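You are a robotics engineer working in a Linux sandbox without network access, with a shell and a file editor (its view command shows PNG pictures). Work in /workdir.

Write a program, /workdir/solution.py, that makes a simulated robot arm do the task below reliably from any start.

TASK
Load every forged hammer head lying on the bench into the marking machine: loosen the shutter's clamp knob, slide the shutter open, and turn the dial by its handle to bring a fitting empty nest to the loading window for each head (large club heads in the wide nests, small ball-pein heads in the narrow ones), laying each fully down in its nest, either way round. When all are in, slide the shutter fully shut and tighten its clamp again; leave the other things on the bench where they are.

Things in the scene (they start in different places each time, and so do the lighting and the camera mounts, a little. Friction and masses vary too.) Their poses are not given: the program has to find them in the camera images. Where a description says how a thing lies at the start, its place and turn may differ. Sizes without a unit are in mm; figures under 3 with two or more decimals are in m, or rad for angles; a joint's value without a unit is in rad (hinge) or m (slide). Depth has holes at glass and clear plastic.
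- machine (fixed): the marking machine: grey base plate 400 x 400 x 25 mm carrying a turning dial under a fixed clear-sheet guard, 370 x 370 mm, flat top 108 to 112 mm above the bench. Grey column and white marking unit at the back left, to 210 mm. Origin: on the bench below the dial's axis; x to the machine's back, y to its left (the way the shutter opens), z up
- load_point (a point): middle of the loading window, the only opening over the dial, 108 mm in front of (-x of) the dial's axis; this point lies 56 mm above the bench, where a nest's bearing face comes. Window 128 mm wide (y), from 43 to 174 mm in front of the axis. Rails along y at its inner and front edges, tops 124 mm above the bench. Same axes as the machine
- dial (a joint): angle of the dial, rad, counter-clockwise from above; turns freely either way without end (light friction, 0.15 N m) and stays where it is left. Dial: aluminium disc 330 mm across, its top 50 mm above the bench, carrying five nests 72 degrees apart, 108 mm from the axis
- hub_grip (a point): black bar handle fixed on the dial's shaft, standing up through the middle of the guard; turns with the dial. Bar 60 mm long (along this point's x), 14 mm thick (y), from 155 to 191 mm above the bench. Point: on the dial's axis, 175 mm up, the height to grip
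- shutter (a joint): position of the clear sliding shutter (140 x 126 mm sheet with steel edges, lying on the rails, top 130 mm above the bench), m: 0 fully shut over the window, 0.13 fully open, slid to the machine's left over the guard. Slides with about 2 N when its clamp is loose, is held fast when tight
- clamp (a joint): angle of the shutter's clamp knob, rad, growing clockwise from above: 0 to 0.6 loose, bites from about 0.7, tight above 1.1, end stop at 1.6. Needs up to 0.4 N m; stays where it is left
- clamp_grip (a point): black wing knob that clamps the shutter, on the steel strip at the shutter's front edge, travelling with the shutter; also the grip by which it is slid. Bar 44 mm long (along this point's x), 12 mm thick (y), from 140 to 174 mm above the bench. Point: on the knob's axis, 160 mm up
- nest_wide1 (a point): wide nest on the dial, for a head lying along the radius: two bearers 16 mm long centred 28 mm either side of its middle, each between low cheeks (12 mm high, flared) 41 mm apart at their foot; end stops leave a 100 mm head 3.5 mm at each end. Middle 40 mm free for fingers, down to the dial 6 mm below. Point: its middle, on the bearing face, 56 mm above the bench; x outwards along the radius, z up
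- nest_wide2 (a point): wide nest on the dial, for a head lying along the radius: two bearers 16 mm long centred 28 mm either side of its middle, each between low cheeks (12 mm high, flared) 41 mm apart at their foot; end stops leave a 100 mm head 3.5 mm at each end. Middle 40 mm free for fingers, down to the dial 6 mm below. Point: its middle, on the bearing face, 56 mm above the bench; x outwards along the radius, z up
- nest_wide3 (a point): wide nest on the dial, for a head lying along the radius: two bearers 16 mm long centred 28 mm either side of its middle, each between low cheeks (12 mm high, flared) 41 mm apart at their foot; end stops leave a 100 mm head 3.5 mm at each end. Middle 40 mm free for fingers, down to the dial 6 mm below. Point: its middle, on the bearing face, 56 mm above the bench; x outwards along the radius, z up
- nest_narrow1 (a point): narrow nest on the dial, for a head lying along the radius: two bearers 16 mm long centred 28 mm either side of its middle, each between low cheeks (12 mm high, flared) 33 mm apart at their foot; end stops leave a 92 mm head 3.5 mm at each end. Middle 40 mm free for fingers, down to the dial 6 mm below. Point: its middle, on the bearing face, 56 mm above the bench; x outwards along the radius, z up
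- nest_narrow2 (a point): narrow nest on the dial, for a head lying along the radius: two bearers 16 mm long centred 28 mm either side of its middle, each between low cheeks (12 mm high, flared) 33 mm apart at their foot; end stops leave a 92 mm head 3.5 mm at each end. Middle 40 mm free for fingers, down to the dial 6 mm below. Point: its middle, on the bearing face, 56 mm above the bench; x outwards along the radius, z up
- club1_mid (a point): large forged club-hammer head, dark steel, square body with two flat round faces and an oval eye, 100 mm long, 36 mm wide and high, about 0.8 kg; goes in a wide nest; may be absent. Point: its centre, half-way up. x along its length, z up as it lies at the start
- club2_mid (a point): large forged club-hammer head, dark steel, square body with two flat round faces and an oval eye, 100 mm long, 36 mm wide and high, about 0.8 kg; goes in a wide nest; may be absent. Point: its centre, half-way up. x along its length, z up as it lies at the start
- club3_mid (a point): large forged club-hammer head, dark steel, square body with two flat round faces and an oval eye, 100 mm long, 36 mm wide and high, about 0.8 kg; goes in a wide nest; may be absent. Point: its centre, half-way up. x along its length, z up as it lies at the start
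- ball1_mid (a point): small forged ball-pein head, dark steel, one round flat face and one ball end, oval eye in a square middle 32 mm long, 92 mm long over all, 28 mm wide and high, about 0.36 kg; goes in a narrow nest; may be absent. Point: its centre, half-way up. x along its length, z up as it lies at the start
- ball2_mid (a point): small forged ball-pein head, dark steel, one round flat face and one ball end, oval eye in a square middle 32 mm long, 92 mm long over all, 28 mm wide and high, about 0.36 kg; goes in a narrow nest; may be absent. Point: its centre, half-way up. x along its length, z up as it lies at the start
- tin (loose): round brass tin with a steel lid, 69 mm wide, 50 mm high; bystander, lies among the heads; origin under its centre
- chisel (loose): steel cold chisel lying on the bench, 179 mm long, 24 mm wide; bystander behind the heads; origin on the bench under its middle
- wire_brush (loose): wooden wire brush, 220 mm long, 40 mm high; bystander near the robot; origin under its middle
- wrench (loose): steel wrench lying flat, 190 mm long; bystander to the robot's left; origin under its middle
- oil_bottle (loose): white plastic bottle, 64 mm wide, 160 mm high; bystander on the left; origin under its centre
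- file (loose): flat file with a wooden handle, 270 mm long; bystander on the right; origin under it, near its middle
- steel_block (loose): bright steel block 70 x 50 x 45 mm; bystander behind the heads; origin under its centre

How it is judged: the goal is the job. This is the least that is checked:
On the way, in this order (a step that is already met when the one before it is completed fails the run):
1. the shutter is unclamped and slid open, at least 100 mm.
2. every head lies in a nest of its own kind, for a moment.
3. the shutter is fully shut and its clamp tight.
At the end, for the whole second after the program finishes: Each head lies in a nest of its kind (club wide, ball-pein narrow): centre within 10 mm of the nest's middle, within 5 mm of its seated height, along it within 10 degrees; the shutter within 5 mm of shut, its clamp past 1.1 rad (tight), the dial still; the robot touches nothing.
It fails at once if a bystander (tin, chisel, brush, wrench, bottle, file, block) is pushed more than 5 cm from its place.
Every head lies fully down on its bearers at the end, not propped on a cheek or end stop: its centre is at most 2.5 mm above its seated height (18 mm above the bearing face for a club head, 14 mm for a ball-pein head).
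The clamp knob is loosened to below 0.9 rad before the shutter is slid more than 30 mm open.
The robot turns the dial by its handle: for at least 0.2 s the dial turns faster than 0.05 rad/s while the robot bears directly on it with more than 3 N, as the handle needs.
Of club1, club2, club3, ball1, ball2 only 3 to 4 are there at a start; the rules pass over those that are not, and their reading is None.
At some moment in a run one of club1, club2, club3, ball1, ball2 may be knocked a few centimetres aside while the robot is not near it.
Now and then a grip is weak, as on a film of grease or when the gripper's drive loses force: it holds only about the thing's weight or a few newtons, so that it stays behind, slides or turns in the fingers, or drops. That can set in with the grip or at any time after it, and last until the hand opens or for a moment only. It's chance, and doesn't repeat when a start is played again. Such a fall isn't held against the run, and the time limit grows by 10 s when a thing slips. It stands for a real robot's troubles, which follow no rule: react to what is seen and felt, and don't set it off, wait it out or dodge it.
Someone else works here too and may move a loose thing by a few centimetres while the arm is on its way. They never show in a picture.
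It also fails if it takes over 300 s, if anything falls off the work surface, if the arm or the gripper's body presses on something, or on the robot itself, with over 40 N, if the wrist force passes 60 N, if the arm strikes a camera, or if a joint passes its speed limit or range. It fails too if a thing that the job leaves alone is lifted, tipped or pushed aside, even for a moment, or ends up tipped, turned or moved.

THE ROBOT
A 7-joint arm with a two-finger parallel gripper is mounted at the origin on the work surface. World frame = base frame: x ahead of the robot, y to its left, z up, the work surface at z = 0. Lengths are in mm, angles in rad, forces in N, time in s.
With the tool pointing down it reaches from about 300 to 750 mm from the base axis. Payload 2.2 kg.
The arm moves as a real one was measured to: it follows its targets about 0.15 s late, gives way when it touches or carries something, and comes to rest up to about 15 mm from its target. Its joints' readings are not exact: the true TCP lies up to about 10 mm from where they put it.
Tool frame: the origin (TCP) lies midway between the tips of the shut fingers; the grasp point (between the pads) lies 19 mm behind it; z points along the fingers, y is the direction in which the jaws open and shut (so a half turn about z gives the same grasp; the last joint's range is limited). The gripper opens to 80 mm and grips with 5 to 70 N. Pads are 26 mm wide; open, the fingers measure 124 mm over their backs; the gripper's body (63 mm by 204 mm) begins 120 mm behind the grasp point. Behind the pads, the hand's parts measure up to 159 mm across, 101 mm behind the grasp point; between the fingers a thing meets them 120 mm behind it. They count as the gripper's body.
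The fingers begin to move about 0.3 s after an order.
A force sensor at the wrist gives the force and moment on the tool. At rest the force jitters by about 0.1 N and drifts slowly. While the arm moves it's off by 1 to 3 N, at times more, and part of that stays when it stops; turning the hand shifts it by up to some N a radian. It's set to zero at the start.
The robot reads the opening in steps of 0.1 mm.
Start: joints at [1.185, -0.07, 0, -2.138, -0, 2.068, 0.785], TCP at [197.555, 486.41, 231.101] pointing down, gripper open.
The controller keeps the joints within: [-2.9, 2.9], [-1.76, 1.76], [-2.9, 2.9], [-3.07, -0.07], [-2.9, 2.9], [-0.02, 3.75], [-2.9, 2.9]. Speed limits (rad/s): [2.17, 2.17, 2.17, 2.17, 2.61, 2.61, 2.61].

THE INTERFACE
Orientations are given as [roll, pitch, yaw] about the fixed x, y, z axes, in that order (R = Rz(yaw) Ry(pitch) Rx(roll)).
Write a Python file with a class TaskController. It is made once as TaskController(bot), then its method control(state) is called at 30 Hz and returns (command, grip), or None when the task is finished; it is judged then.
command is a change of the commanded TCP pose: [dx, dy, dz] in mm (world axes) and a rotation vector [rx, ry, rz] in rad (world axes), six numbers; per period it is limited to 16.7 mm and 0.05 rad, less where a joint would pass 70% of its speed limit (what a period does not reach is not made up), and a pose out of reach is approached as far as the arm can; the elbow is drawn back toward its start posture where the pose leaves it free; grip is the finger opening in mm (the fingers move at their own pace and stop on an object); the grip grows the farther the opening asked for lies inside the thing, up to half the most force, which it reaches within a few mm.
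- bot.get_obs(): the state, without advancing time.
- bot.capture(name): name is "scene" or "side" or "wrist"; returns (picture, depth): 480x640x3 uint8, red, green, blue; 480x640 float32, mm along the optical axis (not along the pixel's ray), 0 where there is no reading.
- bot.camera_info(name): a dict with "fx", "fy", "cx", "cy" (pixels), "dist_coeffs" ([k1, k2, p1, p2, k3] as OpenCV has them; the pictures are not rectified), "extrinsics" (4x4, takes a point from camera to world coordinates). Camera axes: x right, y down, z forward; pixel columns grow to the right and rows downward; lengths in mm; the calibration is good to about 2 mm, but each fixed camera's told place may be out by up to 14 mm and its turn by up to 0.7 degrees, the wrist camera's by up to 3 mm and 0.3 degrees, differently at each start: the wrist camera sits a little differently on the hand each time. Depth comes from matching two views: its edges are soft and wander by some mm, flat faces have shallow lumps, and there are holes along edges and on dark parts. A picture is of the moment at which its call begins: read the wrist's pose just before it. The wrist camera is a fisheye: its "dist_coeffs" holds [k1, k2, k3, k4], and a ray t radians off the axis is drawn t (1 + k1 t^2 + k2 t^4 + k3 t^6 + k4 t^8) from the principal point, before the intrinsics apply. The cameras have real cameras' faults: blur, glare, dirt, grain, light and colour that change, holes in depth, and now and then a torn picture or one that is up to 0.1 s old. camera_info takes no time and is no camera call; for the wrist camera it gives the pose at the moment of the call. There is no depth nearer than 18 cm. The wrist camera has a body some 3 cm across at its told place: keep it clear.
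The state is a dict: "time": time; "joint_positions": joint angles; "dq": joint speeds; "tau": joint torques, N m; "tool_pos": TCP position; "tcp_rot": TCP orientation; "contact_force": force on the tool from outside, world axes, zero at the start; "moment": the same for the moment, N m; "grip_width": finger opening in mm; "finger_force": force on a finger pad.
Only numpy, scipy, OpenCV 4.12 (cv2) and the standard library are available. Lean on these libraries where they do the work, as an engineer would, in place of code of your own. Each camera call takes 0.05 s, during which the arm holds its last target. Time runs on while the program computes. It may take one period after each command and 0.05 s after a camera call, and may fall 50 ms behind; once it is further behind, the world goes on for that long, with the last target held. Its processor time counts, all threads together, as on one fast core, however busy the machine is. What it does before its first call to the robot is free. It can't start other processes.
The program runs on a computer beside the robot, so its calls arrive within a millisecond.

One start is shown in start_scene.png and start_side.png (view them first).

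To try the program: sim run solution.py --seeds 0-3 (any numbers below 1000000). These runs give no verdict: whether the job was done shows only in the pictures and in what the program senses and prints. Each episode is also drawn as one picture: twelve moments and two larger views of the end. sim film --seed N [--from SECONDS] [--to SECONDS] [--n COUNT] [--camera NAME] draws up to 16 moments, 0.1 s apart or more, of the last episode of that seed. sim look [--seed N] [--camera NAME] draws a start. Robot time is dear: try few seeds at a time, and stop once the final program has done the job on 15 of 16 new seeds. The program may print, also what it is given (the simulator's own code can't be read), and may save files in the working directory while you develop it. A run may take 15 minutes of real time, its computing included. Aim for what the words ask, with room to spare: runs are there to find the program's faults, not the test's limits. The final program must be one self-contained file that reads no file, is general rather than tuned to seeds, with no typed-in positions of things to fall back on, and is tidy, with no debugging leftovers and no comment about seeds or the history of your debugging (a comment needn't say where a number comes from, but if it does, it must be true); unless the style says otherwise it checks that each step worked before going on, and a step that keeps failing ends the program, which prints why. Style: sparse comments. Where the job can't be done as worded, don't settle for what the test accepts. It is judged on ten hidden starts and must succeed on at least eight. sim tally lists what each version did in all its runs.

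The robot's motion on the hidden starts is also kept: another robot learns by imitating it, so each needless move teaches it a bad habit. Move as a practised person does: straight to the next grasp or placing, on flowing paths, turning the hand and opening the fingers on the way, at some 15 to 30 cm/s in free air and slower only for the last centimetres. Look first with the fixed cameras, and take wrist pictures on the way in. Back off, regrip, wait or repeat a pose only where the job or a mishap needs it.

View /workdir/start_scene.png

View /workdir/start_side.png

```bash
cd /workdir; ls -la; sim --help; sim run --help; sim look --help; sim film --help; nproc; python3 -V
```

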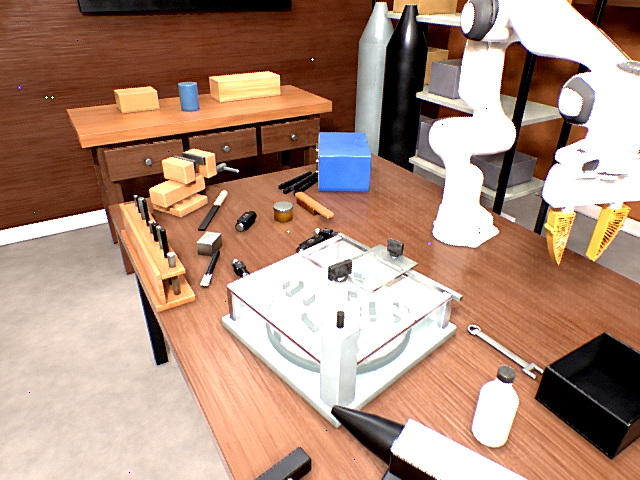

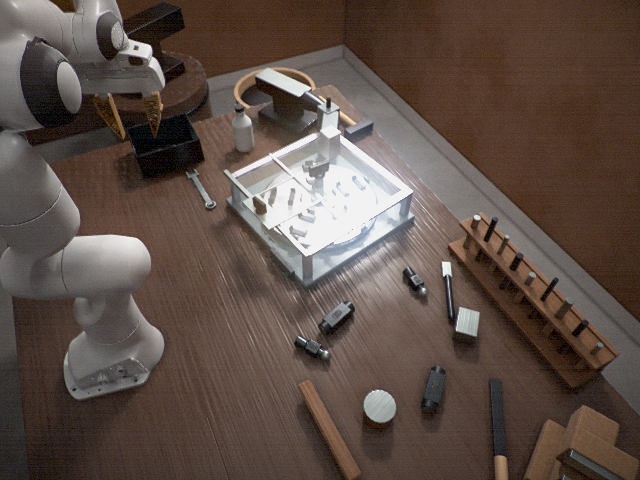

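```text
total 1032
drwxr-xr-x  3 agent agent   4096 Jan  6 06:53 .
drwxr-xr-x 23 root  root    4096 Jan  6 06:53 ..
drwxr-xr-x  2 agent agent   4096 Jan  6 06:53 pics
-rw-r--r--  1 agent agent 484605 Jan  1  1970 start_scene.png
-rw-r--r--  1 agent agent 553327 Jan  1  1970 start_side.png
usage: sim [-h] {run,look,film,tally} ...

positional arguments:
  {run,look,film,tally}

options:
  -h, --help            show this help message and exit
usage: sim run [-h] [--seeds SEEDS] [--film] program

positional arguments:
  program

options:
  -h, --help     show this help message and exit
  --seeds SEEDS
  --film
usage: sim look [-h] [--seed SEED] [--camera CAMERA]

options:
  -h, --help       show this help message and exit
  --seed SEED
  --camera CAMERA
usage: sim film [-h] [--seed SEED] [--from START] [--to STOP] [--n N]
                [--camera CAMERA]

options:
  -h, --help       show this help message and exit
  --seed SEED
  --from START
  --to STOP
  --n N
  --camera CAMERA
4
Python 3.13.15
```

```bash
cd /workdir; mkdir -p d; cat > probe0.py <<'E'
import numpy as np, pickle, time, os
class TaskController:
    def __init__(s,bot):
        s.bot=bot
    def control(s,st):
        d={'st':st}
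        for c in ('scene','side','wrist'):
            d[c]=[(s.bot.camera_info(c),)+tuple(s.bot.capture(c)) for i in range(3)]
        n=len([f for f in os.listdir('/workdir/d') if f.startswith('s')])
        key=int(abs(d['scene'][0][0]['extrinsics'][0][3])*100)
        pickle.dump(d,open(f'/workdir/d/s_{key}.pkl','wb'))
        print(key,st)
        for c in ('scene','side','wrist'): print(c,d[c][0][0])
        return None
E
time sim run probe0.py --seeds 0-5; ls d pics; python3 -c "import matplotlib; print(1)"; python3 -c "import cv2,scipy;print(cv2.__version__,scipy.__version__)"
```

```text
seed 0: ran (1.75 s)
  peaks (forces smoothed over 0.04 s; joint_speed as a share of its limit): {'wrist_N': 0.04, 'joint_speed': 0.0}
  printed:
    107679 {'time': 0.0, 'joint_positions': array([ 1.18498645e+00, -6.70225667e-02,  2.60208381e-05, -2.13779489e+00,
           -1.92562091e-07,  2.06797663e+00,  7.85025402e-01]), 'dq': array([-0.00150273, -0.00070226, -0.00132888,  0.00012547,  0.00058786,
            0.00167856,  0.00023592]), 'tau': array([-5.68736045e-02, -2.85677082e+01, -3.92546880e-02,  2.30921210e+01,
            5.59683234e-01,  2.46893452e+00, -1.64436109e-02]), 'tool_pos': array([197.48428852, 486.25228441, 229.58113887]), 'tcp_rot': array([3.14159067e+00, 2.79570258e-03, 1.18498710e+00]), 'contact_force': array([0., 0., 0.]), 'moment': array([-0.00146942, -0.00095048, -0.00221025]), 'finger_force': 0.0, 'grip_width': 80.514}
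    scene {'fx': 461.3933333333333, 'fy': 461.3933333333333, 'cx': 319.5, 'cy': 239.5, 'dist_coeffs': array([-0.,  0.,  0.,  0.,  0.]), 'extrinsics': array([[-8.41933854e-01,  2.69805946e-01, -4.67281647e-01,
             1.07679984e+03],
           [ 5.39397733e-01,  4.43402124e-01, -7.15852388e-01,
             9.12785782e+02],
           [ 1.40524438e-02, -8.54751021e-01, -5.18847975e-01,
             7.57453412e+02],
           [ 0.00000000e+00,  0.00000000e+00,  0.00000000e+00,
             1.00000000e+00]])}
    side {'fx': 461.06, 'fy': 460.9133333333333, 'cx': 322.09999999999997, 'cy': 239.18666666666664, 'dist_coeffs': array([ 7.630e-03, -4.988e-02, -9.000e-05, -4.700e-04,  3.309e-02]), 'extrinsics': array([[ 8.84441901e-01, -3.54324148e-01,  3.03672393e-01,
             1.61155558e+02],
           [-4.66647130e-01, -6.69138409e-01,  5.78354775e-01,
            -6.62270297e+02],
           [-1.72620095e-03, -6.53229047e-01, -7.57158393e-01,
             1.00258560e+03],
           [ 0.00000000e+00,  0.00000000e+00,  0.00000000e+00,
             1.00000000e+00]])}
    wrist {'fx': 172.96666666666664, 'fy': 172.96666666666664, 'cx': 319.5, 'cy': 239.5, 'dist_coeffs': array([ 0.1158, -0.0274,  0.    ,  0.    ]), 'extrinsics': array([[ 9.26500440e-01, -3.65331632e-01, -9.01650371e-02,
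             2.29552438e+02],
           [-3.76293577e-01, -8.99688280e-01, -2.21278426e-01,
             5.47767882e+02],
           [-2.80418812e-04,  2.38943083e-01, -9.71033534e-01,
             4.14773641e+02],
           [ 0.00000000e+00,  0.00000000e+00,  0.00000000e+00,
             1.00000000e+00]])}
seed 1: ran (1.75 s)
  peaks (forces smoothed over 0.04 s; joint_speed as a share of its limit): {'wrist_N': 0.04, 'joint_speed': 0.0}
  printed:
    108305 {'time': 0.0, 'joint_positions': array([ 1.18500278e+00, -6.70076014e-02,  3.24772610e-06, -2.13781115e+00,
            4.42035609e-06,  2.06801982e+00,  7.84993125e-01]), 'dq': array([-0.00130567, -0.00020179,  0.00124218,  0.00129127,  0.00075702,
            0.00065565,  0.000622  ]), 'tau': array([-4.87610630e-02, -2.85073432e+01, -1.02350253e-02,  2.31639788e+01,
            6.13455622e-01,  2.49211892e+00, -1.73887646e-02]), 'tool_pos': array([197.48815953, 486.25616946, 229.56951126]), 'tcp_rot': array([-3.14158897e+00,  2.78372951e-03,  1.18501079e+00]), 'contact_force': array([0., 0., 0.]), 'moment': array([ 0.00218109, -0.00499024,  0.00147641]), 'finger_force': 0.0, 'grip_width': 80.514}
    scene {'fx': 461.3933333333333, 'fy': 461.3933333333333, 'cx': 319.5, 'cy': 239.5, 'dist_coeffs': array([-0.,  0.,  0.,  0.,  0.]), 'extrinsics': array([[-8.35199581e-01,  2.75046395e-01, -4.76225934e-01,
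             1.08305418e+03],
           [ 5.49900459e-01,  4.28936092e-01, -7.16675180e-01,
             8.93708796e+02],
           [ 7.15156595e-03, -8.60443670e-01, -5.09495383e-01,
             7.11417154e+02],
           [ 0.00000000e+00,  0.00000000e+00,  0.00000000e+00,
             1.00000000e+00]])}
    side {'fx': 461.06, 'fy': 460.9133333333333, 'cx': 322.09999999999997, 'cy': 239.18666666666664, 'dist_coeffs': array([ 7.630e-03, -4.988e-02, -9.000e-05, -4.700e-04,  3.309e-02]), 'extrinsics': array([[ 8.69958518e-01, -3.88577552e-01,  3.03611039e-01,
             1.60945441e+02],
           [-4.92720040e-01, -6.60011883e-01,  5.67107817e-01,
            -6.48772992e+02],
           [-1.99784738e-02, -6.42955519e-01, -7.65642907e-01,
             1.01796535e+03],
           [ 0.00000000e+00,  0.00000000e+00,  0.00000000e+00,
             1.00000000e+00]])}
    wrist {'fx': 172.96666666666664, 'fy': 172.96666666666664, 'cx': 319.5, 'cy': 239.5, 'dist_coeffs': array([ 0.1158, -0.0274,  0.    ,  0.    ]), 'extrinsics': array([[ 9.26500440e-01, -3.65331632e-01, -9.01650371e-02,
             2.29552697e+02],
           [-3.76293577e-01, -8.99688280e-01, -2.21278426e-01,
             5.47767739e+02],
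           [-2.80418812e-04,  2.38943083e-01, -9.71033534e-01,
             4.14774173e+02],
           [ 0.00000000e+00,  0.00000000e+00,  0.00000000e+00,
             1.00000000e+00]])}
seed 2: ran (1.75 s)
  peaks (forces smoothed over 0.04 s; joint_speed as a share of its limit): {'wrist_N': 0.04, 'joint_speed': 0.0}
  printed:
    109354 {'time': 0.0, 'joint_positions': array([ 1.18502476e+00, -6.70070425e-02,  1.37502797e-05, -2.13779642e+00,
           -1.33458833e-05,  2.06803292e+00,  7.85004008e-01]), 'dq': array([ 6.84926197e-04,  3.35884871e-04,  5.94772751e-04, -8.56975193e-04,
            5.90664560e-04, -3.19541988e-05,  2.05437280e-04]), 'tau': array([ -0.05796261, -28.56275143,  -0.10045531,  23.0914626 ,
             0.57622087,   2.47303141,  -0.08173792]), 'tool_pos': array([197.48014122, 486.27052835, 229.57719018]), 'tcp_rot': array([3.14158001e+00, 2.75645614e-03, 1.18504084e+00]), 'contact_force': array([0., 0., 0.]), 'moment': array([ 0.0005493 ,  0.00286574, -0.00156079]), 'finger_force': 0.0, 'grip_width': 80.514}
    scene {'fx': 461.3933333333333, 'fy': 461.3933333333333, 'cx': 319.5, 'cy': 239.5, 'dist_coeffs': array([-0.,  0.,  0.,  0.,  0.]), 'extrinsics': array([[-8.37692492e-01,  2.92922646e-01, -4.60942092e-01,
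             1.09354458e+03],
           [ 5.45789701e-01,  4.18687084e-01, -7.25820038e-01,
             9.25388537e+02],
           [-1.96186259e-02, -8.59591443e-01, -5.10605191e-01,
             7.35290924e+02],
           [ 0.00000000e+00,  0.00000000e+00,  0.00000000e+00,
             1.00000000e+00]])}
    side {'fx': 461.06, 'fy': 460.9133333333333, 'cx': 322.09999999999997, 'cy': 239.18666666666664, 'dist_coeffs': array([ 7.630e-03, -4.988e-02, -9.000e-05, -4.700e-04,  3.309e-02]), 'extrinsics': array([[ 8.70772932e-01, -3.72786590e-01,  3.20600466e-01,
             1.59432092e+02],
           [-4.91559583e-01, -6.74782734e-01,  5.50488363e-01,
            -6.39913363e+02],
           [ 1.11209795e-02, -6.36944598e-01, -7.70829361e-01,
             1.04113694e+03],
           [ 0.00000000e+00,  0.00000000e+00,  0.00000000e+00,
             1.00000000e+00]])}
    wrist {'fx': 172.96666666666664, 'fy': 172.96666666666664, 'cx': 319.5, 'cy': 239.5, 'dist_coeffs': array([ 0.1158, -0.0274,  0.    ,  0.    ]), 'extrinsics': array([[ 9.26500440e-01, -3.65331632e-01, -9.01650371e-02,
             2.29555476e+02],
           [-3.76293577e-01, -8.99688280e-01, -2.21278426e-01,
             5.47765715e+02],
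           [-2.80418812e-04,  2.38943083e-01, -9.71033534e-01,
             4.14776204e+02],
           [ 0.00000000e+00,  0.00000000e+00,  0.00000000e+00,
             1.00000000e+00]])}
seed 3: ran (1.75 s)
  peaks (forces smoothed over 0.04 s; joint_speed as a share of its limit): {'wrist_N': 0.04, 'joint_speed': 0.0}
  printed:
    109537 {'time': 0.0, 'joint_positions': array([ 1.18500893e+00, -6.70099807e-02, -2.55965179e-06, -2.13779827e+00,
            2.63982978e-05,  2.06801121e+00,  7.85009157e-01]), 'dq': array([-1.85020717e-05,  6.01849639e-04, -4.78759050e-04, -5.43211638e-04,
           -6.22206993e-05, -1.18720309e-03,  2.96999598e-05]), 'tau': array([ 3.32361057e-03, -2.85369735e+01, -6.89394025e-02,  2.30363341e+01,
            5.74651493e-01,  2.50806878e+00, -4.79032825e-03]), 'tool_pos': array([197.48435493, 486.26097358, 229.57598057]), 'tcp_rot': array([-3.14156934e+00,  2.77707904e-03,  1.18498462e+00]), 'contact_force': array([0., 0., 0.]), 'moment': array([-0.00145161, -0.002018  , -0.00308588]), 'finger_force': 0.0, 'grip_width': 80.514}
    scene {'fx': 461.3933333333333, 'fy': 461.3933333333333, 'cx': 319.5, 'cy': 239.5, 'dist_coeffs': array([-0.,  0.,  0.,  0.,  0.]), 'extrinsics': array([[-8.40230602e-01,  2.83028081e-01, -4.62501504e-01,
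             1.09537149e+03],
           [ 5.42143831e-01,  4.23369589e-01, -7.25836247e-01,
             9.11754546e+02],
           [-9.62296859e-03, -8.60612164e-01, -5.09170013e-01,
             7.37144939e+02],
           [ 0.00000000e+00,  0.00000000e+00,  0.00000000e+00,
             1.00000000e+00]])}
    side {'fx': 461.06, 'fy': 460.9133333333333, 'cx': 322.09999999999997, 'cy': 239.18666666666664, 'dist_coeffs': array([ 7.630e-03, -4.988e-02, -9.000e-05, -4.700e-04,  3.309e-02]), 'extrinsics': array([[ 8.72015049e-01, -3.66512642e-01,  3.24435261e-01,
             1.40523373e+02],
           [-4.89279198e-01, -6.71621181e-01,  5.56354973e-01,
            -6.30746997e+02],
           [ 1.39864619e-02, -6.43889333e-01, -7.64990788e-01,
             1.00705464e+03],
           [ 0.00000000e+00,  0.00000000e+00,  0.00000000e+00,
             1.00000000e+00]])}
    wrist {'fx': 172.96666666666664, 'fy': 172.96666666666664, 'cx': 319.5, 'cy': 239.5, 'dist_coeffs': array([ 0.1158, -0.0274,  0.    ,  0.    ]), 'extrinsics': array([[ 9.26500440e-01, -3.65331632e-01, -9.01650371e-02,
             2.29553442e+02],
           [-3.76293577e-01, -8.99688280e-01, -2.21278426e-01,
             5.47767066e+02],
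           [-2.80418812e-04,  2.38943083e-01, -9.71033534e-01,
             4.14773774e+02],
           [ 0.00000000e+00,  0.00000000e+00,  0.00000000e+00,
             1.00000000e+00]])}
seed 4: ran (1.75 s)
  peaks (forces smoothed over 0.04 s; joint_speed as a share of its limit): {'wrist_N': 0.04, 'joint_speed': 0.0}
  printed:
    109208 {'time': 0.0, 'joint_positions': array([ 1.18500663e+00, -6.70069139e-02,  9.13907235e-06, -2.13778518e+00,
            7.82670853e-06,  2.06801010e+00,  7.84973721e-01]), 'dq': array([-5.44757389e-04, -7.42576965e-04, -8.31488872e-04,  4.43288967e-04,
            4.54624728e-04, -6.37197560e-04,  2.62059238e-05]), 'tau': array([ -0.03629958, -28.61160512,  -0.09099874,  23.10253284,
             0.5471907 ,   2.55250072,  -0.09636133]), 'tool_pos': array([197.48571001, 486.26570079, 229.58034524]), 'tcp_rot': array([-3.14158632e+00,  2.76816474e-03,  1.18503829e+00]), 'contact_force': array([0., 0., 0.]), 'moment': array([ 0.00573176, -0.00411679,  0.00615526]), 'finger_force': 0.0, 'grip_width': 80.514}
    scene {'fx': 461.3933333333333, 'fy': 461.3933333333333, 'cx': 319.5, 'cy': 239.5, 'dist_coeffs': array([-0.,  0.,  0.,  0.,  0.]), 'extrinsics': array([[-8.30484634e-01,  2.79303302e-01, -4.81959477e-01,
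             1.09208799e+03],
           [ 5.57026923e-01,  4.10131122e-01, -7.22158895e-01,
             9.34412605e+02],
           [-4.03478284e-03, -8.68206270e-01, -4.96187054e-01,
             7.43634108e+02],
           [ 0.00000000e+00,  0.00000000e+00,  0.00000000e+00,
             1.00000000e+00]])}
    side {'fx': 461.06, 'fy': 460.9133333333333, 'cx': 322.09999999999997, 'cy': 239.18666666666664, 'dist_coeffs': array([ 7.630e-03, -4.988e-02, -9.000e-05, -4.700e-04,  3.309e-02]), 'extrinsics': array([[ 9.06182015e-01, -3.28086070e-01,  2.66821451e-01,
             1.76208991e+02],
           [-4.22853027e-01, -6.94878774e-01,  5.81668984e-01,
            -6.78670533e+02],
           [-5.42892845e-03, -6.39924230e-01, -7.68418835e-01,
             1.03273142e+03],
           [ 0.00000000e+00,  0.00000000e+00,  0.00000000e+00,
             1.00000000e+00]])}
    wrist {'fx': 172.96666666666664, 'fy': 172.96666666666664, 'cx': 319.5, 'cy': 239.5, 'dist_coeffs': array([ 0.1158, -0.0274,  0.    ,  0.    ]), 'extrinsics': array([[ 9.26500440e-01, -3.65331632e-01, -9.01650371e-02,
             2.29551829e+02],
           [-3.76293577e-01, -8.99688280e-01, -2.21278426e-01,
             5.47768445e+02],
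           [-2.80418812e-04,  2.38943083e-01, -9.71033534e-01,
             4.14774049e+02],
           [ 0.00000000e+00,  0.00000000e+00,  0.00000000e+00,
             1.00000000e+00]])}
seed 5: ran (1.75 s)
  peaks (forces smoothed over 0.04 s; joint_speed as a share of its limit): {'wrist_N': 0.04, 'joint_speed': 0.0}
  printed:
    108694 {'time': 0.0, 'joint_positions': array([ 1.18501016e+00, -6.70242289e-02,  4.89301724e-06, -2.13782318e+00,
            1.09287806e-05,  2.06798958e+00,  7.84968775e-01]), 'dq': array([-0.00081611, -0.0013387 ,  0.00019698,  0.00010446,  0.00053178,
           -0.00206689, -0.00075511]), 'tau': array([-1.11214834e-02, -2.86262668e+01, -3.56732465e-02,  2.30085484e+01,
            5.36297690e-01,  2.45803986e+00,  8.19043830e-03]), 'tool_pos': array([197.47755638, 486.24662532, 229.57002709]), 'tcp_rot': array([-3.14158330e+00,  2.80936417e-03,  1.18504105e+00]), 'contact_force': array([0., 0., 0.]), 'moment': array([-0.0004844 ,  0.00129658,  0.00207844]), 'finger_force': 0.0, 'grip_width': 80.514}
    scene {'fx': 461.3933333333333, 'fy': 461.3933333333333, 'cx': 319.5, 'cy': 239.5, 'dist_coeffs': array([-0.,  0.,  0.,  0.,  0.]), 'extrinsics': array([[-8.56968958e-01,  2.40725225e-01, -4.55692409e-01,
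             1.08694907e+03],
           [ 5.14895732e-01,  4.37763971e-01, -7.37051620e-01,
             9.05637981e+02],
           [ 2.20588013e-02, -8.66264435e-01, -4.99098525e-01,
             7.39998784e+02],
           [ 0.00000000e+00,  0.00000000e+00,  0.00000000e+00,
             1.00000000e+00]])}
    side {'fx': 461.06, 'fy': 460.9133333333333, 'cx': 322.09999999999997, 'cy': 239.18666666666664, 'dist_coeffs': array([ 7.630e-03, -4.988e-02, -9.000e-05, -4.700e-04,  3.309e-02]), 'extrinsics': array([[ 8.66799016e-01, -3.85677796e-01,  3.16088761e-01,
             1.39569291e+02],
           [-4.98326827e-01, -6.46878941e-01,  5.77250386e-01,
            -6.52868201e+02],
           [-1.81614935e-02, -6.57875576e-01, -7.52907622e-01,
             1.02784949e+03],
           [ 0.00000000e+00,  0.00000000e+00,  0.00000000e+00,
             1.00000000e+00]])}
    wrist {'fx': 172.96666666666664, 'fy': 172.96666666666664, 'cx': 319.5, 'cy': 239.5, 'dist_coeffs': array([ 0.1158, -0.0274,  0.    ,  0.    ]), 'extrinsics': array([[ 9.26500440e-01, -3.65331632e-01, -9.01650371e-02,
             2.29555405e+02],
           [-3.76293577e-01, -8.99688280e-01, -2.21278426e-01,
             5.47765711e+02],
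           [-2.80418812e-04,  2.38943083e-01, -9.71033534e-01,
             4.14775748e+02],
           [ 0.00000000e+00,  0.00000000e+00,  0.00000000e+00,
             1.00000000e+00]])}
6 run
d:
s_107679.pkl
s_108305.pkl
s_108694.pkl
s_109208.pkl
s_109354.pkl
s_109537.pkl

pics:
4.12.0 1.16.1

real	0m15.040s
user	0m0.021s
sys	0m0.004s
Traceback (most recent call last):
  File "<string>", line 1, in <module>
    import matplotlib; print(1)
    ^^^^^^^^^^^^^^^^^
ModuleNotFoundError: No module named 'matplotlib'
```

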